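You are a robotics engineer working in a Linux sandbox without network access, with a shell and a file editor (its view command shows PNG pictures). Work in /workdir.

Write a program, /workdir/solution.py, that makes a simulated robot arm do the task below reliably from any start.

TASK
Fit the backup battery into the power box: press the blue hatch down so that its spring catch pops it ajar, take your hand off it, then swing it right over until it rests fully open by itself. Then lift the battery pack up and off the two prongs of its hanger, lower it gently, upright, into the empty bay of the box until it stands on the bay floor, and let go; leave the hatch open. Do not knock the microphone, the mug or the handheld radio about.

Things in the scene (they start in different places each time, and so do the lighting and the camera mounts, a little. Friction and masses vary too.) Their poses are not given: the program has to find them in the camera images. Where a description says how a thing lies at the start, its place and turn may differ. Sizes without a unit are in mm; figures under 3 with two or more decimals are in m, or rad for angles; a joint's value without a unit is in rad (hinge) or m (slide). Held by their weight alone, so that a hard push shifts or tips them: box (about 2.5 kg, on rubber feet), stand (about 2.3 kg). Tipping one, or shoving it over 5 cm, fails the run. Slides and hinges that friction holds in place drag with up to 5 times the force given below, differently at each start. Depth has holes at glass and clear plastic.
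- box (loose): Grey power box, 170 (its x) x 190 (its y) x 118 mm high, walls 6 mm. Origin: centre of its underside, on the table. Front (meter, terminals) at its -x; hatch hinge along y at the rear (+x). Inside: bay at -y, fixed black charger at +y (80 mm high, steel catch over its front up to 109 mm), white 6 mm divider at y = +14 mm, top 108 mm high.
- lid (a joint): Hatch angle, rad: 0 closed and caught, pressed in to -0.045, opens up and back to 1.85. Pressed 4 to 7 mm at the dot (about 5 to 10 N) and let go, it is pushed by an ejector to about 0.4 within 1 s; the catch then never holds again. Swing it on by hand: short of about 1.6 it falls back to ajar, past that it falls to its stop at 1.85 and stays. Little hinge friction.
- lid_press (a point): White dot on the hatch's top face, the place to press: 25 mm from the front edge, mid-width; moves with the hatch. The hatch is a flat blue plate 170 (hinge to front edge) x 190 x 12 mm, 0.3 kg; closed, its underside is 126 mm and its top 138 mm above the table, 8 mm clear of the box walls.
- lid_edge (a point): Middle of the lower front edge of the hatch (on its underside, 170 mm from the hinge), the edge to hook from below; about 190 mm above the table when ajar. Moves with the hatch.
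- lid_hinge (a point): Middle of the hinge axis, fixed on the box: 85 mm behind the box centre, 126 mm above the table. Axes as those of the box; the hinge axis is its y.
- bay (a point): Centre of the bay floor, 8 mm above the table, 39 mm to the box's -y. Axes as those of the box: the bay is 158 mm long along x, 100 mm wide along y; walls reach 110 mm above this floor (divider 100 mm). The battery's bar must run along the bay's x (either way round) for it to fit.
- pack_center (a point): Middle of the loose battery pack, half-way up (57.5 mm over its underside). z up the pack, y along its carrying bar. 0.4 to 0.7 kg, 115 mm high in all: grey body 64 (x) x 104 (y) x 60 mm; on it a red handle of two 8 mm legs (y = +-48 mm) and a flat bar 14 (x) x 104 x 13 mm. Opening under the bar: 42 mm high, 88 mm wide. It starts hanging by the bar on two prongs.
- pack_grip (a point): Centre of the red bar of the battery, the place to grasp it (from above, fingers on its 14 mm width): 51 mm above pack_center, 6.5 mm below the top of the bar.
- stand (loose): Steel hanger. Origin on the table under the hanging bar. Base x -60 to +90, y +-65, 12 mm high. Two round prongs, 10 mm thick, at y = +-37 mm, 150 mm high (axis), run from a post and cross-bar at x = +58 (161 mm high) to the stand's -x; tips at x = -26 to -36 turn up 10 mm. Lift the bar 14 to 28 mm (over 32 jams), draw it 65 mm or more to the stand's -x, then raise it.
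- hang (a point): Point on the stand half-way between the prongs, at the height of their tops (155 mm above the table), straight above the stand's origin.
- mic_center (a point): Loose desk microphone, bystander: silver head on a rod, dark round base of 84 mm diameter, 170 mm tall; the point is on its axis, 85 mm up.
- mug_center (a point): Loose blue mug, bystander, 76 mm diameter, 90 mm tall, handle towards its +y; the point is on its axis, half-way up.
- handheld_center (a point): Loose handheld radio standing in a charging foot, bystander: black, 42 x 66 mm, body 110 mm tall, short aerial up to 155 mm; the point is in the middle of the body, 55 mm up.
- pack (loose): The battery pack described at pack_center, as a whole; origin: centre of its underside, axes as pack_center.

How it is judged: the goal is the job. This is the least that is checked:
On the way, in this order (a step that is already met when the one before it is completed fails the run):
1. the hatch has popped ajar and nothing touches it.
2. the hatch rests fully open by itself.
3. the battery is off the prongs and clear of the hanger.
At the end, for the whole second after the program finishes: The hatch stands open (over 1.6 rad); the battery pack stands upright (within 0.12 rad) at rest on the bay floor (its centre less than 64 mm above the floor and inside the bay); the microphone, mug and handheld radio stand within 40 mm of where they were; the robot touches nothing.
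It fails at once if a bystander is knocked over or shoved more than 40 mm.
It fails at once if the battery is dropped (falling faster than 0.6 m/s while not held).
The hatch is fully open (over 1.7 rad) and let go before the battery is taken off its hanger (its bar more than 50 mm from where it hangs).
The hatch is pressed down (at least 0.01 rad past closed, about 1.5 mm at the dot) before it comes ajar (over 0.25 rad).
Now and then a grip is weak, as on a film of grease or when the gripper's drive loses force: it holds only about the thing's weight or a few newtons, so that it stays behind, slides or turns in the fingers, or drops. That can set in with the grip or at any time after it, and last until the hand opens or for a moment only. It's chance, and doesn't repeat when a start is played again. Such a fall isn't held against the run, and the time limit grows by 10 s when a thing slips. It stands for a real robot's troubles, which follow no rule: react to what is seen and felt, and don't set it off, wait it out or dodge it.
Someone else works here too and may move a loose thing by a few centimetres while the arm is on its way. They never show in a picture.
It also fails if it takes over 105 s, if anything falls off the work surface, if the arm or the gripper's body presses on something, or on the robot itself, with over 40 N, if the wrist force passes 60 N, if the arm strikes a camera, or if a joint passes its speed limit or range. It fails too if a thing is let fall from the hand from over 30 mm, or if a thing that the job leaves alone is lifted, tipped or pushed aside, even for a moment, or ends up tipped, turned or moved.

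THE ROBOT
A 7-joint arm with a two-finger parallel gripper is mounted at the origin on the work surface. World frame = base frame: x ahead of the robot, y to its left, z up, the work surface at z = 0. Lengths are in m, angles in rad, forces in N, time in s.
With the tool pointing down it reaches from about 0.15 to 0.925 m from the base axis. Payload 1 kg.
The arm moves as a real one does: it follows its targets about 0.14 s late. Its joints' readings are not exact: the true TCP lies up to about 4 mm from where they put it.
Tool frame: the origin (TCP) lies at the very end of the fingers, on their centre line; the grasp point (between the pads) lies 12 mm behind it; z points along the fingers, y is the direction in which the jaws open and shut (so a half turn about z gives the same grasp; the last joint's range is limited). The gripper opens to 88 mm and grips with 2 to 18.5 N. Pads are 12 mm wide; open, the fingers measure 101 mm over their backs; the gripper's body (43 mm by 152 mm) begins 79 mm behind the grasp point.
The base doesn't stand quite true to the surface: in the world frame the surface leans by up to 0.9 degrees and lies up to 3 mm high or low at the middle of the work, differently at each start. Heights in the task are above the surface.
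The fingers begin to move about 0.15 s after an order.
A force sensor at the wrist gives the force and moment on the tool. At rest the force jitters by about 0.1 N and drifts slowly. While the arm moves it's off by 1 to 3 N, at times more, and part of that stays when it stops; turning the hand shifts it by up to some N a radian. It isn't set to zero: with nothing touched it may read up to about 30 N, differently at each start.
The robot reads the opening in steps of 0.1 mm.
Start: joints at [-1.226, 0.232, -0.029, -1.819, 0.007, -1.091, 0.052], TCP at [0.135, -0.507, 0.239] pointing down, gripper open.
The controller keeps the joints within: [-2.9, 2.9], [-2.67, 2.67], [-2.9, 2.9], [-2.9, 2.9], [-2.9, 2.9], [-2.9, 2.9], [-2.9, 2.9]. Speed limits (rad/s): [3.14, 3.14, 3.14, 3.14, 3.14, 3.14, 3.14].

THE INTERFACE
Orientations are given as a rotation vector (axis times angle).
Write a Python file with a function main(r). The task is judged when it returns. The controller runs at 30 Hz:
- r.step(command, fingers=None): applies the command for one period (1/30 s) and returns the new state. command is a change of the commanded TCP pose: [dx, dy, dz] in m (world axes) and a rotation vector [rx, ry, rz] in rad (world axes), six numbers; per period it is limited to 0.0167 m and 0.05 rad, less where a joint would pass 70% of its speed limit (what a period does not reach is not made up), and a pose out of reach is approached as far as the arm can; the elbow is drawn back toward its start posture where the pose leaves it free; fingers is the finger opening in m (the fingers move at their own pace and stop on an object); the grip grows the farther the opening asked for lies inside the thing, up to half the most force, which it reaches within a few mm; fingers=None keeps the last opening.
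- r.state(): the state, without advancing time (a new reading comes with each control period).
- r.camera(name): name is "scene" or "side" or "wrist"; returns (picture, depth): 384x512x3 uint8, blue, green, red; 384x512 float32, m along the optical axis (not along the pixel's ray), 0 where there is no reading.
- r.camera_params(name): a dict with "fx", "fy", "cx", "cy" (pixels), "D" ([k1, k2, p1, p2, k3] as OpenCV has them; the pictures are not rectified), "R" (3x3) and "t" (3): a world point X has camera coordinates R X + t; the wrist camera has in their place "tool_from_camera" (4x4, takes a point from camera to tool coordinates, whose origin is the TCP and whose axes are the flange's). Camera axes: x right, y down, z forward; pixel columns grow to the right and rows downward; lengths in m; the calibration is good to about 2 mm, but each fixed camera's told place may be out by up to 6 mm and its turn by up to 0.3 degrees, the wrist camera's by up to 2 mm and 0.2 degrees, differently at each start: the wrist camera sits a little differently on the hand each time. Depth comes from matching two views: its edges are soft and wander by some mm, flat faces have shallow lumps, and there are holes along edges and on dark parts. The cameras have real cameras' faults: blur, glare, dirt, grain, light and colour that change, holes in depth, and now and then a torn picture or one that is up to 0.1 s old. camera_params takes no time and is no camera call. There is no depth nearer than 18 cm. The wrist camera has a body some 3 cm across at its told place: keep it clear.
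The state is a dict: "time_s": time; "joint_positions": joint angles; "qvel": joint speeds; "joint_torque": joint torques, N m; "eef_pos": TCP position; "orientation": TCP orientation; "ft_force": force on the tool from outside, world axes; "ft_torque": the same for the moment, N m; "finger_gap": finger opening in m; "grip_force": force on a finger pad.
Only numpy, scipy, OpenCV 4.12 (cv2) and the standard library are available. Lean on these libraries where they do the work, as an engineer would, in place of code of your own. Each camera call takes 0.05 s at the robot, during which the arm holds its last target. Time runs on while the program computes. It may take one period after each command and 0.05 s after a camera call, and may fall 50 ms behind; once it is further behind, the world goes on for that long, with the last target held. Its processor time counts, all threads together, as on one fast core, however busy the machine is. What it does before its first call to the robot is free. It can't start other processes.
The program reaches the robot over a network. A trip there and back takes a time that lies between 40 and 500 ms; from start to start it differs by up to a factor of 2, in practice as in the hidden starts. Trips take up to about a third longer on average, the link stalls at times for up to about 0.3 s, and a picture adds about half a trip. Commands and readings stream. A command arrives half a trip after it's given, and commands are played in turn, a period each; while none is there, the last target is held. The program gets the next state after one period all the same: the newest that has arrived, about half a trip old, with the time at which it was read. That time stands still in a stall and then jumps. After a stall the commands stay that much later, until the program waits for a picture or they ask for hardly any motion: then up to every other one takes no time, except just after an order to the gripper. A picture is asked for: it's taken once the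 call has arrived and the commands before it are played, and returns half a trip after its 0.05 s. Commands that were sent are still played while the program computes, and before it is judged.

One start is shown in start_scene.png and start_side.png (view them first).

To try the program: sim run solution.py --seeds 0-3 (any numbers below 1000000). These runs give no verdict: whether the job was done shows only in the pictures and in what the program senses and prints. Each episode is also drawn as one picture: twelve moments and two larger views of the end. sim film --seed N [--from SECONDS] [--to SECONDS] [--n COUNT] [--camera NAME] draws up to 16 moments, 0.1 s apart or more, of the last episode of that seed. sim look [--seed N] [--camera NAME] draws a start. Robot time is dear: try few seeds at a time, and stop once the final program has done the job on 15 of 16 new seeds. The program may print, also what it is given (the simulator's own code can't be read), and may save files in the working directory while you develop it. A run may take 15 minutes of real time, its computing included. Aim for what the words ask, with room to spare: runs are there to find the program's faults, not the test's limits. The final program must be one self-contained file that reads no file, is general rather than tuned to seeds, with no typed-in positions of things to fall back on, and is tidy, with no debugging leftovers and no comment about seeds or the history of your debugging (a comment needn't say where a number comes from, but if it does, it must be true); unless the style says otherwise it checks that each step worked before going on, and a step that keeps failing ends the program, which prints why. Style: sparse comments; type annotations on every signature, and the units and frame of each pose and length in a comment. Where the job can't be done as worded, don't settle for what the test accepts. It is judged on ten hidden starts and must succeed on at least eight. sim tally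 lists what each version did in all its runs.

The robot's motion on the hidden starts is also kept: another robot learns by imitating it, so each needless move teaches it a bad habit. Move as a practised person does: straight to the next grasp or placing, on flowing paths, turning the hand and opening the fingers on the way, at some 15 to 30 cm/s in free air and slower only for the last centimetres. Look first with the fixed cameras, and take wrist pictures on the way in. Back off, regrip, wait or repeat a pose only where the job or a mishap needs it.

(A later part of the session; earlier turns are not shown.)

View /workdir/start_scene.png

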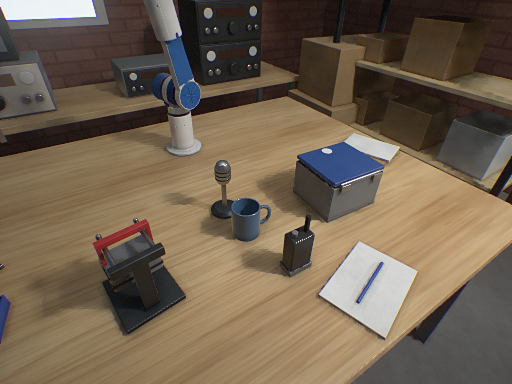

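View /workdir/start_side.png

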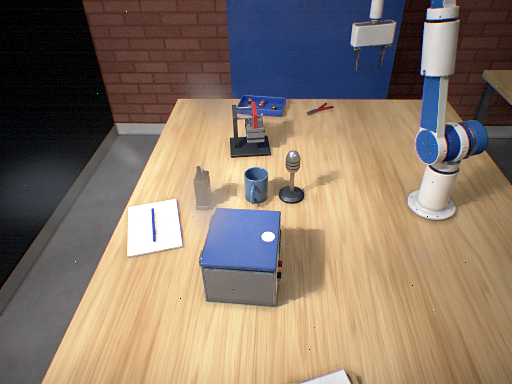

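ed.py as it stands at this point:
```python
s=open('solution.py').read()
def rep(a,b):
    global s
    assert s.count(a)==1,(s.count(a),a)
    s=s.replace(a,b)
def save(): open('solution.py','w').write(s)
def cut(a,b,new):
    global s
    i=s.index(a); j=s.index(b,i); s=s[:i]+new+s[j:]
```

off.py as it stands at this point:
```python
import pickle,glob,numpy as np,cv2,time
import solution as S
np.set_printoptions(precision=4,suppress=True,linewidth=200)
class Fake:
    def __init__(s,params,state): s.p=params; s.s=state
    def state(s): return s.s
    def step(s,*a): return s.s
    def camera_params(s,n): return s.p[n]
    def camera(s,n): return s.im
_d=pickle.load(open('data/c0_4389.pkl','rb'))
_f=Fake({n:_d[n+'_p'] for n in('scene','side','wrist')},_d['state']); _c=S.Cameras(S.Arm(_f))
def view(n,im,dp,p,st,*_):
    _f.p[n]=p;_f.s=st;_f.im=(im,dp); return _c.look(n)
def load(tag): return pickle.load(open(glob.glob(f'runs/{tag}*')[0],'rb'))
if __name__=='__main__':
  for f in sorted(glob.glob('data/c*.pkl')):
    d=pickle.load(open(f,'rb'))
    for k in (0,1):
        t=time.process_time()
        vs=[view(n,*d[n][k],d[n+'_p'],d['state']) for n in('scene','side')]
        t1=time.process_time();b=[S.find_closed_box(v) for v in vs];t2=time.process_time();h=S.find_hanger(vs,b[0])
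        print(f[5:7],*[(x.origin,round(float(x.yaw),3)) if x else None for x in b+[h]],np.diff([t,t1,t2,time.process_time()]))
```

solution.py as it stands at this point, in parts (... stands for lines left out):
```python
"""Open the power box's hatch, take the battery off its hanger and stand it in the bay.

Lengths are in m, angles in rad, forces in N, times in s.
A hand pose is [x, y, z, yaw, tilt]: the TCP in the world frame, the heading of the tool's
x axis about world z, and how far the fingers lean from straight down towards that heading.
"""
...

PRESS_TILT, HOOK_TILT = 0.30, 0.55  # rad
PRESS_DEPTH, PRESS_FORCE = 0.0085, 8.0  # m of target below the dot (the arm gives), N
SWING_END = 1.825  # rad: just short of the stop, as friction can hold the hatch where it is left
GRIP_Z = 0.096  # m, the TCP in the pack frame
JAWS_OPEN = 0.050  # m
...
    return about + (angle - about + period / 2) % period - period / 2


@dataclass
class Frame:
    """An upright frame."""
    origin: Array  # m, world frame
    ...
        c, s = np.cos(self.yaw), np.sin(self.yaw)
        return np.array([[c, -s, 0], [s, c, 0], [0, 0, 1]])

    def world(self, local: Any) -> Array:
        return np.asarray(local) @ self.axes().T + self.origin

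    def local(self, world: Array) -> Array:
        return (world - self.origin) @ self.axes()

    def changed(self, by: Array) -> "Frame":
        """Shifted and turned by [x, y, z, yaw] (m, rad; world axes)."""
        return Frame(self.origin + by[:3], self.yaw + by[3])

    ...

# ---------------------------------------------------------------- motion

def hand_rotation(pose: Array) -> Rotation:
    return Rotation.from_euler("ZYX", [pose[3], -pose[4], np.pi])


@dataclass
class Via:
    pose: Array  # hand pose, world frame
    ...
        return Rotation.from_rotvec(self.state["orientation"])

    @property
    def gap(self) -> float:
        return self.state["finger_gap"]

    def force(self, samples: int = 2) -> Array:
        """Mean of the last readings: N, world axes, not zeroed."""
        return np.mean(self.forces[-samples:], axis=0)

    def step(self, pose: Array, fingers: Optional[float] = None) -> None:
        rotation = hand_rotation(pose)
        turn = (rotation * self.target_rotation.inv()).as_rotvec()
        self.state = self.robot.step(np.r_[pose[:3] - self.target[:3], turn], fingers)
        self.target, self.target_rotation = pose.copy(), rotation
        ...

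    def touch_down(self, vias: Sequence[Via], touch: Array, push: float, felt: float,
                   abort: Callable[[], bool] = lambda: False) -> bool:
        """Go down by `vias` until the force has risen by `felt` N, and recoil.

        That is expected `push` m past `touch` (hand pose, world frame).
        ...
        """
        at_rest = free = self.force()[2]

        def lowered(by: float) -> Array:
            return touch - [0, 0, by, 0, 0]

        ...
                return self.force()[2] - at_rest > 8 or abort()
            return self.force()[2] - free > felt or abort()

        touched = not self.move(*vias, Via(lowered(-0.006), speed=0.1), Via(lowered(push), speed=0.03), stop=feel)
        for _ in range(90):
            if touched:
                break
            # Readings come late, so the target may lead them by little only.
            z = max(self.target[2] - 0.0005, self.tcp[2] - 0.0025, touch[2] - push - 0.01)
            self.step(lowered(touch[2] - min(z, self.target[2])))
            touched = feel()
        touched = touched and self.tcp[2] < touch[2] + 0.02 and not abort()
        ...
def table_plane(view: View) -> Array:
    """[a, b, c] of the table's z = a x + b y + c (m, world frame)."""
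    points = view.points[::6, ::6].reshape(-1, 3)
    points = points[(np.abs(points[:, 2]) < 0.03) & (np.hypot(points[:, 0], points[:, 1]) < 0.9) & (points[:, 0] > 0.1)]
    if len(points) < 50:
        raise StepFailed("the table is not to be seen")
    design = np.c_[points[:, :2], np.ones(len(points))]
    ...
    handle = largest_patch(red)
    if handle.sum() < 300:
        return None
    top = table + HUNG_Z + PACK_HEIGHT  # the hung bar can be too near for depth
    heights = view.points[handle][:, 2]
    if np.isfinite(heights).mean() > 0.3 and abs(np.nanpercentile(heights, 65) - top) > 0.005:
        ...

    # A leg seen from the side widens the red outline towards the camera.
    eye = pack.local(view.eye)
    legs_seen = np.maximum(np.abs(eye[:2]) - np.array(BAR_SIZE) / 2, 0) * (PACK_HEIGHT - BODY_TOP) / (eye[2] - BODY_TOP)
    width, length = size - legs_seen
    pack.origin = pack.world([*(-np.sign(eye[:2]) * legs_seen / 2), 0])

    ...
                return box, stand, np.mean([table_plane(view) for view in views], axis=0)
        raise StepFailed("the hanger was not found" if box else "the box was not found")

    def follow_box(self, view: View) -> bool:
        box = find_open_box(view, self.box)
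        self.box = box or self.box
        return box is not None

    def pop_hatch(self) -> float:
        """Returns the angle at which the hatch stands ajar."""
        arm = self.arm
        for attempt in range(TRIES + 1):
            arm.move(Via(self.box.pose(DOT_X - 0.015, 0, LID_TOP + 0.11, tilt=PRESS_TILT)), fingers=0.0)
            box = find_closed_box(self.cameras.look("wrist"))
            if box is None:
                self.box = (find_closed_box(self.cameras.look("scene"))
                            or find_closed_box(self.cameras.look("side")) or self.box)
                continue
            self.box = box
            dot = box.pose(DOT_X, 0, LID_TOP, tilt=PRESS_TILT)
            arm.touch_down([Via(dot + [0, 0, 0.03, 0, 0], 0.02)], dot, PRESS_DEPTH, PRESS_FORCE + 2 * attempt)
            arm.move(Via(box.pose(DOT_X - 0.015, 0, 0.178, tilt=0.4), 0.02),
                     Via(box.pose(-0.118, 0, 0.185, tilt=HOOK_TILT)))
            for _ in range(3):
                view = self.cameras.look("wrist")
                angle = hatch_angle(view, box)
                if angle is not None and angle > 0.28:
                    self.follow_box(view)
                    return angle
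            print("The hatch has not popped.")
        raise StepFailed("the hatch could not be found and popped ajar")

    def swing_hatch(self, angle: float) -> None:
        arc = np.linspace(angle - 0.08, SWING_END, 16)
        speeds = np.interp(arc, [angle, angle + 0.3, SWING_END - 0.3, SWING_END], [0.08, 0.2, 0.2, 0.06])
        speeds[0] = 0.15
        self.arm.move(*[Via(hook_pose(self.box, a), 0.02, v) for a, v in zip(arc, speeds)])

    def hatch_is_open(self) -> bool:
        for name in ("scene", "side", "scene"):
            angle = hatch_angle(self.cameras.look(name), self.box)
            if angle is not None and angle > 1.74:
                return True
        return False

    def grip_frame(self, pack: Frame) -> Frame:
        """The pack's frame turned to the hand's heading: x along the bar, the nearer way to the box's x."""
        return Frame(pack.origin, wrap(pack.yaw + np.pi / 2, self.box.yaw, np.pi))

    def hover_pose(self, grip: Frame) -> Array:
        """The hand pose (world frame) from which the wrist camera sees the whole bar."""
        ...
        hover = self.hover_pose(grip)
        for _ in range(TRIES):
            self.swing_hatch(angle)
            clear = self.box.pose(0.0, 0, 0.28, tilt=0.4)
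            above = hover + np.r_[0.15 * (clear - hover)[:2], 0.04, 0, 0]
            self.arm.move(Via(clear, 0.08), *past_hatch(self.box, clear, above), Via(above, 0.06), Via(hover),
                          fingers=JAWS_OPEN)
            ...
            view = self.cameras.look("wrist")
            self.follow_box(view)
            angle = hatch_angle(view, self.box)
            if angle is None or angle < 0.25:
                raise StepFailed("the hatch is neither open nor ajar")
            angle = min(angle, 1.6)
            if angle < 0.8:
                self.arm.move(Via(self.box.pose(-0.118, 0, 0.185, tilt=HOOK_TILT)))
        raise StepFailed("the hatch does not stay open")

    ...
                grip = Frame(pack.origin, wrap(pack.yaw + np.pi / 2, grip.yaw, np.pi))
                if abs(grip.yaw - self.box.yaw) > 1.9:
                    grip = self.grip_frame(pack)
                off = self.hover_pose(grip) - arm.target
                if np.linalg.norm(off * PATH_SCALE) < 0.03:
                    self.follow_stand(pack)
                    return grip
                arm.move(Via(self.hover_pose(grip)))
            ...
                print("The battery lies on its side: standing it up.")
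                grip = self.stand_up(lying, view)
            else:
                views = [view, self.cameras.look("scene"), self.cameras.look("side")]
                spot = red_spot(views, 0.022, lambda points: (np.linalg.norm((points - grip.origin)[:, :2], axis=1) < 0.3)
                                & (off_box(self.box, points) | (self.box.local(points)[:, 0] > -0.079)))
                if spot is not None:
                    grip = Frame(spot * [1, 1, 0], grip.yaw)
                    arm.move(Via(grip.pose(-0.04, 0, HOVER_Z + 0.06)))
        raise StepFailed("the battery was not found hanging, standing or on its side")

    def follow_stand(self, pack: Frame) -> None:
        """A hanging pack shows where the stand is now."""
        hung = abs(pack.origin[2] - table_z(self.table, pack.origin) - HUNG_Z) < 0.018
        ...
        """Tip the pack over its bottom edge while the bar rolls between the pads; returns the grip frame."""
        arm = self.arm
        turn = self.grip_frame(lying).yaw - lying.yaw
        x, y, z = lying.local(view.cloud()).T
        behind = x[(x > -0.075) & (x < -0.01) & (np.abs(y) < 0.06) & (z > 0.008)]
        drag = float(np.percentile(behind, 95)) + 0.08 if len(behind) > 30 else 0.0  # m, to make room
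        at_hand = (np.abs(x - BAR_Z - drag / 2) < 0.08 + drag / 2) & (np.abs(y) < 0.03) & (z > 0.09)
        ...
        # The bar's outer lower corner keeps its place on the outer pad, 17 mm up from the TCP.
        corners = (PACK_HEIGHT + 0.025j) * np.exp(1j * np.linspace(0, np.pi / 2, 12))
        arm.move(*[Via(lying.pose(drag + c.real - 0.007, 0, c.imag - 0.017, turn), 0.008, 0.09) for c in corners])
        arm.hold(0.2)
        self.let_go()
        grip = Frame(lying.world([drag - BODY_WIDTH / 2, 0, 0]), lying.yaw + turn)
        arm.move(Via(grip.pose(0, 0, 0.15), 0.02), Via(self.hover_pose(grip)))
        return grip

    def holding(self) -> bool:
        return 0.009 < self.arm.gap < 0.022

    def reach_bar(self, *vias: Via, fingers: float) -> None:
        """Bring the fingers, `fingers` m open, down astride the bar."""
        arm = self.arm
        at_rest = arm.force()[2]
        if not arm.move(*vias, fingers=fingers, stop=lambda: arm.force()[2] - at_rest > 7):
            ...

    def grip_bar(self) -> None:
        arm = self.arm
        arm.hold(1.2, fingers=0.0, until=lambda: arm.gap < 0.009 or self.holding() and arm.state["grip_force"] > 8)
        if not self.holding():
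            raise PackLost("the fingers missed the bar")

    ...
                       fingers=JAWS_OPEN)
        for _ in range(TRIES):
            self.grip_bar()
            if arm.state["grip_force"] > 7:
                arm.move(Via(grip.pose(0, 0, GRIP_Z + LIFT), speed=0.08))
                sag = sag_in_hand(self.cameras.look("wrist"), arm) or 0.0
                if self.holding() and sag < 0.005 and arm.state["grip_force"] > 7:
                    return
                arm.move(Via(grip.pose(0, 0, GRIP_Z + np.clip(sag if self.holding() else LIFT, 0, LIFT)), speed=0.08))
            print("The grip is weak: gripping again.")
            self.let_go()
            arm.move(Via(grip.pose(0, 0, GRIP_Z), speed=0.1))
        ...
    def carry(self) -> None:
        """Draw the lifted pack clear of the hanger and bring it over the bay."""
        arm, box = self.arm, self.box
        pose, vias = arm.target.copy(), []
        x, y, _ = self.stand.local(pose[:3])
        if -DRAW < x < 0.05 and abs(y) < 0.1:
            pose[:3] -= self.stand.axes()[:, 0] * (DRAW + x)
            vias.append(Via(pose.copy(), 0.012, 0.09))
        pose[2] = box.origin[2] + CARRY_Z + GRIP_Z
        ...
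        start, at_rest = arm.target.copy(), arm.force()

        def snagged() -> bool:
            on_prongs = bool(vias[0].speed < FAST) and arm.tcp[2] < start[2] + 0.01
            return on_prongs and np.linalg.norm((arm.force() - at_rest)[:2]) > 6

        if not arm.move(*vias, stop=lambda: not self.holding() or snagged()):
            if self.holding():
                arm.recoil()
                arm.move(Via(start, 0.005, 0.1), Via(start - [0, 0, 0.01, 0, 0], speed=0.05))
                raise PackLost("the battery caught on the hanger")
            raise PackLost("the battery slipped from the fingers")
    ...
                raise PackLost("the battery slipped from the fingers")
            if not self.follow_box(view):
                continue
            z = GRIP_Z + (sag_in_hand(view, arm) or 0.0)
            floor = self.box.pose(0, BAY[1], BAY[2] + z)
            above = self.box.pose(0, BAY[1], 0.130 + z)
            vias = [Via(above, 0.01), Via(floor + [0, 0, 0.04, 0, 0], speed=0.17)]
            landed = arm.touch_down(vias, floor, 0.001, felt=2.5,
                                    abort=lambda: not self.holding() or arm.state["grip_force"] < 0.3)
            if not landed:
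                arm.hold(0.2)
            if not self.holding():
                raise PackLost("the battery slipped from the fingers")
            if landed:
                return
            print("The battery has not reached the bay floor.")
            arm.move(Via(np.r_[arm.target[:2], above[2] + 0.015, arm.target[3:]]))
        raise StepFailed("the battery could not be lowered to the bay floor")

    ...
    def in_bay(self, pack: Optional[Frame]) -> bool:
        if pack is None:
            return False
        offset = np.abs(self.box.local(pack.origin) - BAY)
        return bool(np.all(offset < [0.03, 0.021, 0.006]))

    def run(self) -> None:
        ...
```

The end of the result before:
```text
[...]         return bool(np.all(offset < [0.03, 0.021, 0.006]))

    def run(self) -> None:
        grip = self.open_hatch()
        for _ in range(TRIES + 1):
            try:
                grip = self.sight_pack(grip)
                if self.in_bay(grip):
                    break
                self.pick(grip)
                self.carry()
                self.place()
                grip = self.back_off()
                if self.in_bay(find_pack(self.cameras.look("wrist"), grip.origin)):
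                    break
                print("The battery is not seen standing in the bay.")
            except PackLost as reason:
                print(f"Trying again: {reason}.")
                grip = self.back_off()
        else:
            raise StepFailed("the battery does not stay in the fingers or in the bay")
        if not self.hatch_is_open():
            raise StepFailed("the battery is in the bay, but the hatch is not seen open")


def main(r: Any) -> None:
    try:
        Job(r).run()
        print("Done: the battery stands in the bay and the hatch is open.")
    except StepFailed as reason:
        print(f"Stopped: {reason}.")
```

```bash
cd /workdir; cat > edit.py <<'E'
from ed import *
cut("    def follow_box(","    def swing_hatch",'''    def follow_box(self, view: View) -> bool:
        """Update the opened box's pose; False if the view does not show it."""
        box = find_open_box(view, self.box)
        self.box = box or self.box
        return box is not None

    def hatch_front(self) -> Array:
        """The hand pose (world frame) clear of the ajar hatch's edge."""
        return self.box.pose(-0.118, 0, 0.185, tilt=HOOK_TILT)

    def pop_hatch(self) -> float:
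        """Ends in front of the hatch; returns the angle (rad) at which it stands ajar."""
        arm = self.arm
        for attempt in range(TRIES + 1):
            arm.move(Via(self.box.pose(DOT_X - 0.015, 0, LID_TOP + 0.11, tilt=PRESS_TILT)), fingers=0.0)
            view = self.cameras.look("wrist")
            if box := find_closed_box(view):
                self.box = box
                dot = box.pose(DOT_X, 0, LID_TOP, tilt=PRESS_TILT)
                arm.touch_down([Via(raised(dot, 0.03), 0.02)], dot, PRESS_DEPTH, PRESS_FORCE + 2 * attempt)
                arm.move(Via(box.pose(DOT_X - 0.015, 0, 0.178, tilt=0.4), 0.02), Via(self.hatch_front()))
            elif (hatch_angle(view, self.box) or 0.0) > AJAR:
                arm.move(Via(self.hatch_front()))
            else:
                self.box = (find_closed_box(self.cameras.look("scene"))
                            or find_closed_box(self.cameras.look("side")) or self.box)
                continue
            if angle := self.ajar_angle():
                return angle
            print("The hatch has not popped.")
        raise StepFailed("the hatch could not be found and popped ajar")

    def ajar_angle(self) -> Optional[float]:
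        """rad, once the hatch stands ajar clear of the fingers."""
        for _ in range(TRIES):
            view = self.cameras.look("wrist")
            angle = hatch_angle(view, self.box) or 0.0
            if angle > 0.1:
                self.follow_box(view)
            if self.box.local(self.arm.target[:3])[0] > -0.098:  # the box was moved towards the hand
                self.arm.move(Via(self.hatch_front()))
            elif angle > AJAR:
                return angle
        return None

''')
rep("    def swing_hatch(self, angle: float) -> None:\n","    def swing_hatch(self, angle: float) -> None:\n        \"\"\"Hook the hatch, standing at `angle` rad, from below and take it over.\"\"\"\n")
rep("[0.08, 0.2, 0.2, 0.06])","[0.08, 0.2, 0.2, 0.06])  # m/s")
rep("SWING_END = 1.825  # rad: just short of the stop, as friction can hold the hatch where it is left","AJAR, FULLY_OPEN = 0.28, 1.74  # rad, the least that counts\nSWING_END = 1.845  # rad: up to the stop, as hinge friction can hold the hatch where it is left")
rep("if angle is not None and angle > 1.74:","if angle is not None and angle > FULLY_OPEN:")
rep("angle < 0.25:","angle < AJAR:")
rep("self.arm.move(Via(self.box.pose(-0.118, 0, 0.185, tilt=HOOK_TILT)))","self.arm.move(Via(self.hatch_front()))")
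rep('''@dataclass
class Via:''','''def raised(pose: Array, by: float) -> Array:
    """The hand pose `by` m higher along world z."""
    return pose + [0, 0, by, 0, 0]


@dataclass
class Via:''')
cut("        def lowered(","        def feel","")
rep("Via(lowered(-0.006), speed=0.1), Via(lowered(push), speed=0.03), stop=feel)","Via(raised(touch, 0.006), speed=0.1),\n                                Via(raised(touch, -push), speed=0.03), stop=feel)")
rep("self.step(lowered(touch[2] - min(z, self.target[2])))","self.step(raised(self.target, min(z - self.target[2], 0.0)))")
rep("floor + [0, 0, 0.04, 0, 0]","raised(floor, 0.04)")
rep("start - [0, 0, 0.01, 0, 0]","raised(start, -0.01)")
rep("arm.move(Via(np.r_[arm.target[:2], above[2] + 0.015, arm.target[3:]]))","arm.move(Via(raised(arm.target, above[2] + 0.015 - arm.target[2])))")
rep('''                off = self.hover_pose(grip) - arm.target
                if np.linalg.norm(off * PATH_SCALE) < 0.03:
''','''                if self.in_bay(grip) or np.linalg.norm((self.hover_pose(grip) - arm.target) * PATH_SCALE) < 0.03:
''')
cut("            else:\n                views = [view, self","        raise StepFailed(\"the battery was not found hanging",'''            elif (spot := self.search_handle(view, grip.origin)) is not None:
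                grip = Frame(spot * [1, 1, 0], grip.yaw)
                arm.move(Via(grip.pose(-0.04, 0, HOVER_Z + 0.06)))
''')
rep('''    def follow_stand(''','''    def search_handle(self, view: View, near: Array) -> Optional[Array]:
        """Where all three cameras see the red handle within 0.3 m of `near` (both m, world frame)."""
        def wanted(points: Array) -> Array:
            off_terminal = off_box(self.box, points) | (self.box.local(points)[:, 0] > -0.079)
            return off_terminal & (np.linalg.norm((points - near)[:, :2], axis=1) < 0.3)

        return red_spot([view, self.cameras.look("scene"), self.cameras.look("side")], 0.022, wanted)

    def follow_stand(''')
rep('''        arm.hold(0.2)
        self.let_go()
        grip = Frame(lying.world([drag - BODY_WIDTH / 2, 0, 0]), lying.yaw + turn)
''','''        grip = Frame(lying.world([drag - BODY_WIDTH / 2, 0, 0]), lying.yaw + turn)
        if self.holding():
            arm.touch_down([], grip.pose(0, 0, GRIP_Z - 0.004), 0.001, felt=2.5)
        self.let_go()
''')
rep('''        arm.hold(1.2, fingers=0.0, until=lambda: arm.gap < 0.009 or self.holding() and arm.state["grip_force"] > 8)
''','''        arm.hold(1.5, fingers=0.0, until=lambda: arm.gap < 0.022)
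        arm.hold(0.4, until=self.holding_firmly)
''')
rep('''        return 0.009 < self.arm.gap < 0.022
''','''        return 0.009 < self.arm.gap < 0.022

    def holding_firmly(self) -> bool:
        return self.holding() and self.arm.state["grip_force"] > 7
''')
rep('''            if arm.state["grip_force"] > 7:
''','''            if self.holding_firmly():
''')
rep('''if self.holding() and sag < 0.005 and arm.state["grip_force"] > 7:''','''if self.holding_firmly() and sag < 0.005:''')
rep('''                arm.move(Via(grip.pose(0, 0, GRIP_Z + np.clip(sag if self.holding() else LIFT, 0, LIFT)), speed=0.08))
''','''                if self.holding():
                    arm.move(Via(grip.pose(0, 0, GRIP_Z + np.clip(sag, 0, LIFT)), speed=0.08))
''')
rep('''        if -DRAW < x < 0.05 and abs(y) < 0.1:
''','''        at_prongs = -DRAW < x < 0.05 and abs(y) < 0.1
        if at_prongs:
''')
rep('''            on_prongs = bool(vias[0].speed < FAST) and arm.tcp[2] < start[2] + 0.01
            return on_prongs and''','''            drawing = at_prongs and arm.tcp[2] < start[2] + 0.01
            return drawing and''')
rep('''"""Shifted and turned''','''"""Shifted and turned''')
rep('''Lengths are in m, angles in rad, forces in N, times in s.
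''','''Lengths are in m, angles in rad, forces in N, times in s. Numbers given to a Frame's methods
are in that frame. A grip frame is the pack's frame turned so that its x runs along the bar.
''')
rep('''        """The pack's frame turned to the hand's heading: x along the bar, the nearer way to the box's x."""''','''        """The grip frame that needs the least turning on the way to the bay."""''')
rep('''        """Go down by''','''        """Go down by''')
rep('''    def gap(self) -> float:
''','''    def gap(self) -> float:
        """m between the pads."""
''')
rep('''        rotation = hand_rotation(pose)
''','''        """One period towards a hand pose (world frame); `fingers` is an opening in m."""
        rotation = hand_rotation(pose)
''')
rep('''    def world(self, local: Any) -> Array:
''','''    def world(self, local: Any) -> Array:
        """Points (m) from this frame to the world frame."""
''')
rep('''    def local(self, world: Array) -> Array:
''','''    def local(self, world: Array) -> Array:
        """Points (m) from the world frame to this frame."""
''')
rep('''def hand_rotation(pose: Array) -> Rotation:
''','''def hand_rotation(pose: Array) -> Rotation:
    """Tool to world, for a hand pose in the world frame."""
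''')
rep('''            clear = self.box.pose(0.0, 0, 0.28, tilt=0.4)
''','''            clear = self.box.pose(0.0, 0, 0.28, tilt=0.4)  # hand poses, world frame
''')
rep('''            floor = self.box.pose(0, BAY[1], BAY[2] + z)
''','''            floor = self.box.pose(0, BAY[1], BAY[2] + z)  # hand poses, world frame
''')
rep('''(sag_in_hand(view, arm) or 0.0)
            floor''','''(sag_in_hand(view, arm) or 0.0)  # m from the pack's underside up to the TCP
            floor''')
rep('''        pose, vias = arm.target.copy(), []
''','''        pose, vias = arm.target.copy(), []  # hand poses, world frame
''')
rep('''"wrist"), arm) or 0.0
''','''"wrist"), arm) or 0.0  # m
''')
rep('''        x, y, z = lying.local(view.cloud()).T
''','''        x, y, z = lying.local(view.cloud()).T  # m, frame of the lying pack
''')
rep('''        offset = np.abs(self.box.local(pack.origin) - BAY)
''','''        offset = np.abs(self.box.local(pack.origin) - BAY)  # m, box axes
''')
rep('''    top = table + HUNG_Z + PACK_HEIGHT  # the hung''','''    top = table + HUNG_Z + PACK_HEIGHT  # m, world z; the hung''')
rep('''    legs_seen = np.maximum(np.abs(eye[:2]) - np.array(BAR_SIZE) / 2, 0) * (PACK_HEIGHT - BODY_TOP) / (eye[2] - BODY_TOP)
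''','''    aside = np.maximum(np.abs(eye[:2]) - np.array(BAR_SIZE) / 2, 0)  # m, pack frame
    legs_seen = aside * (PACK_HEIGHT - BODY_TOP) / (eye[2] - BODY_TOP)
''')
rep('''    points = points[(np.abs(points[:, 2]) < 0.03) & (np.hypot(points[:, 0], points[:, 1]) < 0.9) & (points[:, 0] > 0.1)]
''','''    points = points[(np.abs(points[:, 2]) < 0.03) & view.within_reach()[::6, ::6].ravel()]
''')
save()
E
python3 edit.py; awk 'length>120' solution.py; sed -n '1,/^# -* the job/p' solution.py
cat > t7.py <<'E'
from off import *
import os
for f in ['001','002','004','006','007','008','009','012','016']:
    d=load(f); o=[]
    for p in d['pics']:
        if p[0]=='wrist' and p[4]['finger_gap']>.04 and p[4]['time_s']<21:
            v=view(*p); h=v.heights(); r=v.redness(); pk=S.find_pack(v,p[4]['eef_pos'])
            if not pk: continue
            L=pk.local(v.on_level(np.ones((384,512),bool),pk.origin[2]+.115)).reshape(384,512,3); bar=(abs(L[...,0])<.005)&(abs(L[...,1])<.048)
            print(f,'wood',np.percentile(r[abs(h)<.005],[50,99]),'bar',np.percentile(r[bar],[2,20,50]))
E
python3 t7.py
```

```text
"""Open the power box's hatch, take the battery off its hanger and stand it in the bay.

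Lengths are in m, angles in rad, forces in N, times in s. Numbers given to a Frame's methods
are in that frame. A grip frame is the pack's frame turned so that its x runs along the bar.
A hand pose is [x, y, z, yaw, tilt]: the TCP in the world frame, the heading of the tool's
x axis about world z, and how far the fingers lean from straight down towards that heading.
"""
from dataclasses import dataclass
from typing import Any, Callable, Optional, Sequence

import cv2
import numpy as np
from scipy import ndimage, optimize
from scipy.spatial.transform import Rotation

cv2.setNumThreads(1)

Array = np.ndarray
Block = tuple[float, float, float, float, float, float]  # x0, x1, y0, y1, z0, z1 (m, model frame)

PERIOD = 1 / 30  # s
FAST, ACCEL = 0.28, 0.7  # m/s, m/s^2 of the TCP in free air
PATH_SCALE = np.array([1, 1, 1, 0.22, 0.22])  # m of path per m or rad of a hand pose
REACH = 0.88  # m from the base axis
TRIES = 3

# Box frame, m.
HINGE_X, HINGE_Z, LID_TOP = 0.085, 0.126, 0.138
LID_SIZE = (0.170, 0.190)
DOT_X = -0.060
BAY = np.array([0.0, -0.039, 0.008])
BOX_BLOCKS: list[Block] = [
    (-.085, .085, -.095, .095, 0, .008),
    (-.085, -.079, -.095, .095, 0, .118), (.079, .085, -.095, .095, 0, .118),
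    (-.085, .085, -.095, -.089, 0, .118), (-.085, .085, .089, .095, 0, .118),
    (-.085, .085, .011, .017, 0, .108), (-.085, .085, .011, .095, 0, .080)]

# Pack frame, m.
PACK_HEIGHT, BAR_Z, BODY_TOP, BODY_WIDTH = 0.115, 0.1085, 0.060, 0.064
BAR_SIZE = (0.014, 0.104)
PACK_BLOCKS: list[Block] = [
    (-.032, .032, -.052, .052, 0, .060), (-.007, .007, -.052, .052, .102, .115),
    (-.007, .007, -.052, -.044, .060, .115), (-.007, .007, .044, .052, .060, .115)]

# Stand frame, m.
HUNG_Z = 0.053  # underside of the hanging pack
STAND_BLOCKS: list[Block] = [
    (-.060, .090, -.065, .065, 0, .012), (.058, .074, -.016, .016, 0, .161),
    (.058, .074, -.049, .049, .139, .161),
    (-.036, .058, -.042, -.032, .145, .155), (-.036, .058, .032, .042, .145, .155)]

PRESS_TILT, HOOK_TILT = 0.30, 0.55  # rad
PRESS_DEPTH, PRESS_FORCE = 0.0085, 8.0  # m of target below the dot (the arm gives), N
AJAR, FULLY_OPEN = 0.28, 1.74  # rad, the least that counts
SWING_END = 1.845  # rad: up to the stop, as hinge friction can hold the hatch where it is left
GRIP_Z = 0.096  # m, the TCP in the pack frame
JAWS_OPEN = 0.050  # m
HOVER_Z = 0.192  # m from the table to the TCP: just above the hung bar and the bystanders
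LIFT, DRAW = 0.021, 0.080  # m along the stand's z and -x
CARRY_Z = 0.195  # m from the table to the carried pack's underside


class StepFailed(Exception):
    """Ends the program."""


class PackLost(Exception):
    """The pack is not where it should be and has to be picked up again."""


def wrap(angle: float, about: float = 0.0, period: float = 2 * np.pi) -> float:
    return about + (angle - about + period / 2) % period - period / 2


@dataclass
class Frame:
    """An upright frame."""
    origin: Array  # m, world frame
    yaw: float  # rad about world z

    def axes(self) -> Array:
        c, s = np.cos(self.yaw), np.sin(self.yaw)
        return np.array([[c, -s, 0], [s, c, 0], [0, 0, 1]])

    def world(self, local: Any) -> Array:
        """Points (m) from this frame to the world frame."""
        return np.asarray(local) @ self.axes().T + self.origin

    def local(self, world: Array) -> Array:
        """Points (m) from the world frame to this frame."""
        return (world - self.origin) @ self.axes()

    def changed(self, by: Array) -> "Frame":
        """Shifted and turned by [x, y, z, yaw] (m, rad; world axes)."""
        return Frame(self.origin + by[:3], self.yaw + by[3])

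    def pose(self, x: float, y: float, z: float, yaw: float = 0.0, tilt: float = 0.0) -> Array:
        """The world hand pose for one given in this frame."""
        return np.array([*self.world([x, y, z]), self.yaw + yaw, tilt])


# ---------------------------------------------------------------- motion

def hand_rotation(pose: Array) -> Rotation:
    """Tool to world, for a hand pose in the world frame."""
    return Rotation.from_euler("ZYX", [pose[3], -pose[4], np.pi])


def raised(pose: Array, by: float) -> Array:
    """The hand pose `by` m higher along world z."""
    return pose + [0, 0, by, 0, 0]


@dataclass
class Via:
    pose: Array  # hand pose, world frame
    blend: float = 0.0  # m of path over which the corner is rounded
    speed: float = FAST  # m/s on the way to it


def plan(start: Array, vias: Sequence[Via]) -> Array:
    """Hand poses (world frame), one per period, along a rounded path that ends at rest."""
    corners = np.array([start] + [v.pose for v in vias]) * PATH_SCALE
    legs = np.diff(corners, axis=0)
    lengths = np.maximum(np.linalg.norm(legs, axis=1), 1e-9)
    blends = np.array([0.0] + [v.blend for v in vias[:-1]] + [0.0])
    room = lengths / np.maximum(blends[:-1] + blends[1:], 1e-9)
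    blends[1:-1] *= np.minimum(1, np.minimum(room[:-1], room[1:]))
    points, limits = [corners[:1]], [[FAST]]
    for i, via in enumerate(vias):
        corner, ahead = corners[i + 1], min(i + 1, len(legs) - 1)
        enter = corner - legs[i] / lengths[i] * blends[i + 1]
        leave = corner + legs[ahead] / lengths[ahead] * blends[i + 1]
        line = np.linspace(points[-1][-1], enter, int(lengths[i] / 0.002) + 4)[1:]
        u = np.linspace(0, 1, int(blends[i + 1] / 0.001) + 2)[1:, None]
        points += [line, (1 - u) ** 2 * enter + 2 * u * (1 - u) * corner + u ** 2 * leave]
        limits += [[via.speed] * len(line), np.linspace(via.speed, vias[ahead].speed, len(u))]
    path, speed = np.vstack(points), np.concatenate(limits)
    distinct = np.r_[True, np.linalg.norm(np.diff(path, axis=0), axis=1) > 1e-6]
    path, speed = path[distinct], speed[distinct]
    if len(path) < 3:
        return vias[-1].pose[None]
    ds = np.linalg.norm(np.diff(path, axis=0), axis=1)
    heading = np.diff(path, axis=0) / ds[:, None]
    bend = 2 * np.linalg.norm(np.diff(heading, axis=0), axis=1) / (ds[1:] + ds[:-1])
    speed[1:-1] = np.minimum(speed[1:-1], np.sqrt(1.5 * ACCEL / (bend + 1e-9)))
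    speed[[0, -1]] = 0.0
    gain = 2 * ACCEL * np.r_[0, np.cumsum(ds)]
    forward = np.minimum.accumulate(speed ** 2 - gain) + gain
    backward = np.minimum.accumulate((speed ** 2 + gain)[::-1])[::-1] - gain
    speed = np.sqrt(np.maximum(np.minimum(forward, backward), 0))
    times = np.r_[0, np.cumsum(2 * ds / (speed[1:] + speed[:-1]))]
    ticks = np.arange(1, int(times[-1] / PERIOD) + 2) * PERIOD
    poses = np.stack([np.interp(ticks, times, column) for column in path.T], axis=1) / PATH_SCALE
    return ndimage.uniform_filter1d(np.vstack([start, poses, poses[[-1, -1]]]), 5, axis=0, mode="nearest")


class Arm:
    def __init__(self, robot: Any) -> None:
        self.robot = robot
        self.state = robot.state()
        x_axis = self.rotation.apply([1, 0, 0])
        self.target = np.array([*self.tcp, np.arctan2(x_axis[1], x_axis[0]), 0.0])  # hand pose, world frame
        self.target_rotation = self.rotation
        self.forces = [self.state["ft_force"]]

    @property
    def tcp(self) -> Array:
        """m, world frame."""
        return np.asarray(self.state["eef_pos"])

    @property
    def rotation(self) -> Rotation:
        return Rotation.from_rotvec(self.state["orientation"])

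    @property
    def gap(self) -> float:
        """m between the pads."""
        return self.state["finger_gap"]

    def force(self, samples: int = 2) -> Array:
        """Mean of the last readings: N, world axes, not zeroed."""
        return np.mean(self.forces[-samples:], axis=0)

    def step(self, pose: Array, fingers: Optional[float] = None) -> None:
        """One period towards a hand pose (world frame); `fingers` is an opening in m."""
        rotation = hand_rotation(pose)
        turn = (rotation * self.target_rotation.inv()).as_rotvec()
        self.state = self.robot.step(np.r_[pose[:3] - self.target[:3], turn], fingers)
        self.target, self.target_rotation = pose.copy(), rotation
        self.forces.append(self.state["ft_force"])

    def move(self, *vias: Via, fingers: Optional[float] = None,
             stop: Optional[Callable[[], bool]] = None) -> bool:
        """Returns False if `stop` cut the move short."""
        for pose in plan(self.target, vias):
            self.step(pose, fingers)
            fingers = None
            if stop and stop():
                return False
        return True

    def hold(self, seconds: float, fingers: Optional[float] = None,
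             until: Optional[Callable[[], bool]] = None) -> bool:
        for _ in range(round(seconds / PERIOD)):
            self.step(self.target, fingers)
            fingers = None
            if until and until():
                return True
        return False

    def recoil(self) -> None:
        """Take the target back to where the TCP was last read."""
        pose = np.r_[self.tcp, self.target[3:]]
        for way in np.linspace(self.target, pose, int(np.linalg.norm(pose - self.target) / 0.008) + 2)[1:]:
            self.step(way)

    def touch_down(self, vias: Sequence[Via], touch: Array, push: float, felt: float,
                   abort: Callable[[], bool] = lambda: False) -> bool:
        """Go down by `vias` until the force has risen by `felt` N, and recoil.

        That is expected `push` m past `touch` (hand pose, world frame).
        Returns False if it does not come, or comes much too early.
        """
        at_rest = free = self.force()[2]

        def feel() -> bool:
            nonlocal free
            if self.tcp[2] > touch[2] + 0.005:
                free = np.median(self.forces[-7:], axis=0)[2]
                return self.force()[2] - at_rest > 8 or abort()
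            return self.force()[2] - free > felt or abort()

        touched = not self.move(*vias, Via(raised(touch, 0.006), speed=0.1),
                                Via(raised(touch, -push), speed=0.03), stop=feel)
        for _ in range(90):
            if touched:
                break
            # Readings come late, so the target may lead them by little only.
            z = max(self.target[2] - 0.0005, self.tcp[2] - 0.0025, touch[2] - push - 0.01)
            self.step(raised(self.target, min(z - self.target[2], 0.0)))
            touched = feel()
        touched = touched and self.tcp[2] < touch[2] + 0.02 and not abort()
        self.recoil()
        return touched


# ---------------------------------------------------------------- perception

@dataclass
class View:
    picture: Array  # float BGR
    rays: Array  # world axes, scaled to 1 m of depth
    eye: Array  # m, world frame
    points: Array  # m, world frame; NaN without depth

    def cloud(self) -> Array:
        """A quarter of the points with depth: m, world frame."""
        points = self.points[::2, ::2].reshape(-1, 3)
        return points[np.isfinite(points[:, 2])]

    def within_reach(self) -> Array:
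        x, y = self.points[..., 0], self.points[..., 1]
        return (x > 0.15) & (x * x + y * y < REACH ** 2)

    def blue(self) -> Array:
        b, _, r = cv2.split(self.picture)
        return b > 1.2 * r + 3

    def redness(self) -> Array:
        b, g, r = cv2.split(self.picture)
        return (r - g - np.abs(g - b)) / (r + 15)

    def heights(self) -> Array:
        """m above the table, per pixel."""
        return self.points[..., 2] - table_z(table_plane(self), self.points)

    def on_level(self, mask: Array, z: float) -> Array:
        """Where the pixels' rays meet world height z: m, world frame."""
        rays = self.rays[mask]
        return self.eye + rays * ((z - self.eye[2]) / rays[:, 2:])


class Cameras:
    def __init__(self, arm: Arm) -> None:
        self.arm = arm
        self.rays = {name: self.pixel_rays(arm.robot.camera_params(name))
                     for name in ("scene", "side", "wrist")}

    @staticmethod
    def pixel_rays(params: dict) -> Array:
        """Camera axes, scaled to 1 m of depth."""
        matrix = np.array([[params["fx"], 0, params["cx"]], [0, params["fy"], params["cy"]], [0, 0, 1]])
        x, y = cv2.initInverseRectificationMap(matrix, np.asarray(params["D"]), None, np.eye(3),
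                                               (512, 384), cv2.CV_32FC1)
        return np.dstack([x, y, np.ones_like(x)])

    def look(self, name: str) -> View:
        arm = self.arm
        if name == "wrist":
            arm.hold(2 * PERIOD)  # the arm lags, and the picture can be older than the pose read with it
        picture, depth = arm.robot.camera(name)
        arm.state = arm.robot.state()
        params = arm.robot.camera_params(name)
        if name == "wrist":
            mount = np.asarray(params["tool_from_camera"])
            axes = arm.rotation.as_matrix() @ mount[:3, :3]
            eye = arm.tcp + arm.rotation.apply(mount[:3, 3])
        else:
            axes = np.asarray(params["R"]).T
            eye = -axes @ params["t"]
        rays, eye = cv2.transform(self.rays[name], axes), eye.astype(np.float32)
        points = eye + rays * np.where(depth > 0, depth, np.nan)[..., None]
        return View(cv2.GaussianBlur(picture, (0, 0), 1.0).astype(np.float32), rays, eye, points)


def thin(points: Array, count: int) -> Array:
    return points[np.linspace(0, len(points) - 1, min(count, len(points))).astype(int)]


def largest_patch(mask: Array, least_pixels_across: int = 3) -> Array:
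    mask = cv2.morphologyEx(mask.astype(np.uint8), cv2.MORPH_OPEN, np.ones((least_pixels_across,) * 2))
    count, labels, stats, _ = cv2.connectedComponentsWithStats(mask)
    return labels == 1 + np.argmax(stats[1:, cv2.CC_STAT_AREA]) if count > 1 else mask > 0


def table_plane(view: View) -> Array:
    """[a, b, c] of the table's z = a x + b y + c (m, world frame)."""
    points = view.points[::6, ::6].reshape(-1, 3)
    points = points[(np.abs(points[:, 2]) < 0.03) & view.within_reach()[::6, ::6].ravel()]
    if len(points) < 50:
        raise StepFailed("the table is not to be seen")
    design = np.c_[points[:, :2], np.ones(len(points))]
    plane = np.array([0, 0, np.median(points[:, 2])])
    for band in (0.012, 0.006, 0.004):
        near = np.abs(design @ plane - points[:, 2]) < band
        plane = np.linalg.lstsq(design[near], points[near, 2], rcond=None)[0]
    return plane


def table_z(plane: Array, points: Array) -> Array:
    """World height of the table under the points, m."""
    return points[..., 0] * plane[0] + points[..., 1] * plane[1] + plane[2]


class Shape:
    """A union of blocks, kept as a grid of distances to its surface."""
    CELL, MARGIN = 0.002, 0.03  # m

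    def __init__(self, blocks: Sequence[Block]) -> None:
        bounds = np.array(blocks).reshape(-1, 3, 2)
        self.low = bounds[..., 0].min(axis=0) - self.MARGIN
        self.high = bounds[..., 1].max(axis=0) + self.MARGIN
        grid = np.stack(np.meshgrid(*map(np.arange, self.low, self.high, [self.CELL] * 3), indexing="ij"), -1)
        self.field = np.full(grid.shape[:3], np.inf, np.float32)
        for bound in bounds:
            out = np.abs(grid - bound.mean(axis=1)) - (bound[:, 1] - bound[:, 0]) / 2
            signed = np.linalg.norm(np.maximum(out, 0), axis=-1) + np.minimum(out.max(axis=-1), 0)
            self.field = np.minimum(self.field, signed)

    def distance(self, local: Array, order: int = 1) -> Array:
        """Signed distance (m) of points in the model frame."""
        index = np.moveaxis((local - self.low) / self.CELL, -1, 0)
        return ndimage.map_coordinates(self.field, index, order=order, cval=self.MARGIN, prefilter=False)

    def search(self, points: Array, guess: Frame, turns: Array) -> Frame:
        """The best of a grid of frames within 5 cm of the guess; points in m, world frame."""
        steps = np.linspace(-0.05, 0.05, 11)
        points, best, found = thin(points, 300), -1.0, guess
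        for turn in turns:
            frame = Frame(guess.origin, guess.yaw + turn)
            shifted = frame.local(points) - steps[:, None, None] * [1, 1, 0]
            cells = np.clip(np.rint((shifted - self.low) / self.CELL), 0, np.array(self.field.shape) - 1).astype(int)
            distance = self.field[cells[:, None, :, 0], cells[None, :, :, 1], cells[0, :, 2]]
            scores = np.maximum(0, 1 - np.abs(distance) / 0.01).sum(axis=2)
            if scores.max() > best:
                i, j = np.unravel_index(scores.argmax(), scores.shape)
                best, found = scores.max(), Frame(frame.world([steps[i], steps[j], 0]), frame.yaw)
        return found

    def fit(self, points: Array, guess: Frame, turns: Array) -> Optional[Frame]:
        """The shape's frame near the guess, if the points (m, world frame) bear it out."""
        frame = self.search(points, guess, turns)
        for scale in (0.005, 0.002):
            near = thin(points[self.distance(frame.local(points), order=0) < 0.025], 800)
            if len(near) < 100:
                return None
            # The unknowns start at 1 because diff_step is relative.
            result = optimize.least_squares(lambda values: self.distance(frame.changed(values - 1).local(near)),
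                                            np.ones(4), loss="cauchy", f_scale=scale, diff_step=3e-4,
                                            x_scale=[1, 1, 1, 10], ftol=1e-3, max_nfev=20)
            frame = frame.changed(result.x - 1)
        return frame if np.mean(np.abs(result.fun) < 0.004) > 0.4 else None


def faces_seen(blocks: Sequence[Block], eye: Sequence[float]) -> list[Block]:
    """The blocks' faces turned to the eye (m, model frame), so that a fit can't take a wall's far side."""
    faces = []
    for block in blocks:
        for axis, at in enumerate(eye):
            low, high = block[2 * axis:2 * axis + 2]
            if not low < at < high:
                side = low if at < low else high
                faces.append((*block[:2 * axis], side, side, *block[2 * axis + 2:]))
    return faces


BOX_FROM_FRONT = Shape(faces_seen(BOX_BLOCKS, (-0.13, 0.02, 0.35)))
BOX_FROM_ABOVE = Shape(faces_seen(BOX_BLOCKS, (0.05, -0.02, 0.39)))
HANGER_SHAPE = Shape(STAND_BLOCKS + [(*b[:4], b[4] + HUNG_Z, b[5] + HUNG_Z) for b in PACK_BLOCKS])


def rectangle(points: Array) -> tuple[Array, Array, float]:
    """Centre (m, world xy), short and long side (m), and the short side's heading (rad)."""
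    centre, size, degrees = cv2.minAreaRect(np.ascontiguousarray(points[:, :2], np.float32) * 1000)
    return np.array(centre) / 1000, np.sort(size) / 1000, np.radians(degrees + 90 * (size[0] > size[1]))


def find_closed_box(view: View) -> Optional[Frame]:
    """The box from the outline of its shut hatch and the white dot on it."""
    level = (np.abs(view.heights() - LID_TOP) < 0.012) & view.within_reach()
    for mask in (level & view.blue(), level):
        points = view.points[largest_patch(mask)]
        if len(points) < 300:
            continue
        centre, size, yaw = rectangle(points)
        if np.abs(size - LID_SIZE).max() < 0.025:
            break
    else:
        return None
    origin = np.array([*centre, np.median(points[:, 2]) - LID_TOP])
    around = cv2.dilate(level.astype(np.uint8), np.ones((15, 15))) > 0
    spots, red = view.on_level(around, origin[2] + LID_TOP), view.picture[around][:, 2]

    def dot_contrast(box: Frame) -> float:
        x, y, _ = box.local(spots).T
        radius = np.hypot(x - DOT_X, y)
        dot, ring = radius < 0.013, (radius > 0.021) & (radius < 0.032) & (x > DOT_X - 0.015)
        return float(red[dot].mean() - red[ring].mean()) if dot.any() and ring.any() else -np.inf

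    return max((Frame(origin, wrap(yaw + k * np.pi / 2)) for k in range(4)), key=dot_contrast)


def find_open_box(view: View, guess: Frame) -> Optional[Frame]:
    """The box from its walls and insides."""
    cloud = view.cloud()
    local = guess.local(cloud)
    near = (np.abs(local[:, :2]).max(axis=1) < 0.15) & (local[:, 2] > 0.03) & (local[:, 2] < 0.122)
    shape = BOX_FROM_FRONT if guess.local(view.eye)[0] < -HINGE_X else BOX_FROM_ABOVE
    box = shape.fit(cloud[near], guess, np.linspace(-0.25, 0.25, 11))
    return Frame(np.array([*box.origin[:2], guess.origin[2]]), box.yaw) if box else None


def hatch_angle(view: View, box: Frame) -> Optional[float]:
    """rad, from the slope of the largest face above the box."""
    x, y, z = box.local(view.cloud()).T
    side_on = np.c_[HINGE_X - x, z - HINGE_Z][(np.abs(y) < 0.07) & (z > HINGE_Z) & (x < 0.18)]
    side_on = side_on[np.abs(np.linalg.norm(side_on, axis=1) - 0.095) < 0.07]
    if len(side_on) < 40:
        return None
    line = cv2.fitLine(thin(side_on, 400).astype(np.float32) * 1000, cv2.DIST_WELSCH, 4, 0.01, 0.001).ravel()
    if np.mean(np.abs((side_on - line[2:] / 1000) @ [-line[1], line[0]]) < 0.006) < 0.6:
        return None
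    return wrap(float(np.arctan2(line[1], line[0])), 1.0, np.pi)


def red_spot(views: Sequence[View], lowest: float, wanted: Callable[[Array], Array]) -> Optional[Array]:
    """Middle (m, world frame) of the strongest red among the wanted points over `lowest` m high."""
    found = []
    for view in views:
        heights, redness = view.heights(), view.redness()
        red = (redness > 0.25) & (heights > lowest) & (heights < 0.18) & view.within_reach()
        found.append(np.c_[view.points[red], redness[red] * view.picture[red][:, 2]])
    red = np.vstack(found)
    red = thin(red[wanted(red[:, :3])], 300)
    if len(red) < 15:
        return None
    weights = (np.linalg.norm(red[:, None, :3] - red[None, :, :3], axis=2) < 0.06) * red[:, 3]
    return np.average(red[:, :3], axis=0, weights=weights[weights.sum(axis=1).argmax()])


def off_box(box: Frame, points: Array) -> Array:
    """Which points (m, world frame) are clear of the box and the red terminal on its front."""
    return np.abs(box.local(points)[:, :2]).max(axis=1) > 0.11


def find_hanger(views: Sequence[View], box: Frame) -> Optional[Frame]:
    """The stand with the pack on it, from the fixed cameras."""
    spot = red_spot(views, 0.14, lambda points: off_box(box, points))
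    if spot is None:
        return None
    clouds = []
    for view in views:
        cloud = view.points[np.abs(view.points[..., :2] - spot[:2].astype(np.float32)).max(axis=2) < 0.11]
        cloud[:, 2] -= table_z(table_plane(view), cloud)
        clouds.append(cloud[(cloud[:, 2] > 0.03) & (cloud[:, 2] < 0.18)])
    return HANGER_SHAPE.fit(np.vstack(clouds), Frame(spot * [1, 1, 0], 0.0), np.arange(-3.0, 3.2, 0.2))


def find_pack(view: View, near: Array) -> Optional[Frame]:
    """A hung or standing pack around `near` (m, world frame) from its red bar, seen from above."""
    table = float(table_z(table_plane(view), near))
    red = (view.redness() > 0.25) & ~(view.points[..., 2] < table + 0.05)
    red[red] = np.linalg.norm(view.on_level(red, table + 0.14)[:, :2] - near[:2], axis=1) < 0.15
    handle = largest_patch(red)
    if handle.sum() < 300:
        return None
    top = table + HUNG_Z + PACK_HEIGHT  # m, world z; the hung bar can be too near for depth
    heights = view.points[handle][:, 2]
    if np.isfinite(heights).mean() > 0.3 and abs(np.nanpercentile(heights, 65) - top) > 0.005:
        top = float(np.nanpercentile(heights, 65))
    centre, size, yaw = rectangle(view.on_level(handle, top))
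    pack = Frame(np.array([*centre, top - PACK_HEIGHT]), yaw)

    # A leg seen from the side widens the red outline towards the camera.
    eye = pack.local(view.eye)
    aside = np.maximum(np.abs(eye[:2]) - np.array(BAR_SIZE) / 2, 0)  # m, pack frame
    legs_seen = aside * (PACK_HEIGHT - BODY_TOP) / (eye[2] - BODY_TOP)
    width, length = size - legs_seen
    pack.origin = pack.world([*(-np.sign(eye[:2]) * legs_seen / 2), 0])

    if 0.05 < length < BAR_SIZE[1] - 0.003:  # glare has bleached an end: depth shows it
        x, y, z = pack.local(view.cloud()).T
        on_bar = (np.abs(x) < 0.005) & (np.abs(z - PACK_HEIGHT) < 0.004)
        on_body = (np.abs(x) < 0.028) & (np.abs(z - BODY_TOP) < 0.003)
        low, high = -length / 2, length / 2
        for part in (on_bar, on_body):
            along = y[part & (np.abs(y) < BAR_SIZE[1] + 0.004 - length / 2)]
            if len(along) > 20:
                low, high = min(low, np.percentile(along, 1)), max(high, np.percentile(along, 99))
        pack.origin, length = pack.world([0, (low + high) / 2, 0]), high - low
    return pack if width < 0.028 and abs(length - BAR_SIZE[1]) < 0.008 else None


def find_lying_pack(view: View, near: Array) -> Optional[Frame]:
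    """A pack on its side around `near` (m, world frame).

    The frame's origin is the middle of the underside's edge on the table; x points to the handle.
    """
    heights = view.heights()
    close = np.linalg.norm(view.points[..., :2] - near[:2], axis=2) < 0.18
    side = view.points[largest_patch(close & (np.abs(heights - BODY_WIDTH) < 0.006), 7)]
    if len(side) < 500:
        return None
    centre, size, yaw = rectangle(side)
    if np.abs(size - [BODY_TOP, BAR_SIZE[1]]).max() > 0.012:
        return None
    handle = view.points[close & (np.abs(heights - (BODY_WIDTH + BAR_SIZE[0]) / 2) < 0.005)]
    for heading in (yaw, yaw + np.pi):
        lying = Frame(np.array([*centre, table_z(table_plane(view), centre)]), heading)
        lying.origin = lying.world([-BODY_TOP / 2, 0, 0])
        x, y, _ = lying.local(handle).T
        bar = x[(np.abs(x - BAR_Z) < 0.014) & (np.abs(y) < 0.04)]
        if len(bar) > 0.06 * len(side):
            return Frame(lying.world([np.median(bar) - BAR_Z, 0, 0]), heading)
    return None


def sag_in_hand(view: View, arm: Arm) -> Optional[float]:
    """How far the held pack's body hangs lower than it was gripped: m along the fingers."""
    x, y, z = arm.rotation.inv().apply(view.cloud() - arm.tcp).T
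    sag = z[(np.abs(x) < 0.045) & (np.abs(y) < 0.03)] - (GRIP_Z - BODY_TOP)
    sag = sag[np.abs(sag - 0.01) < 0.025]
    return float(np.median(sag)) if len(sag) > 40 else None


# ---------------------------------------------------------------- the job
001 wood [-0.0769  0.0398] bar [0.4097 0.4642 0.4848]
002 wood [-0.0354  0.    ] bar [0.5084 0.5168 0.5424]
004 wood [0.     0.0435] bar [0.5871 0.6039 0.6184]
006 wood [-0.0456  0.008 ] bar [0.4384 0.4598 0.493 ]
007 wood [0.0054 0.0335] bar [0.547  0.5872 0.5989]
008 wood [-0.0471  0.0185] bar [0.2645 0.5    0.5266]
009 wood [0.0148 0.0541] bar [0.3751 0.515  0.5348]
012 wood [0.0168 0.0905] bar [0.5287 0.5443 0.5882]
016 wood [-0.0868  0.0385] bar [0.097  0.2659 0.4398]
016 wood [-0.0899  0.04  ] bar [0.3869 0.4361 0.4708]
016 wood [-0.0861  0.043 ] bar [0.4054 0.4211 0.4755]
```

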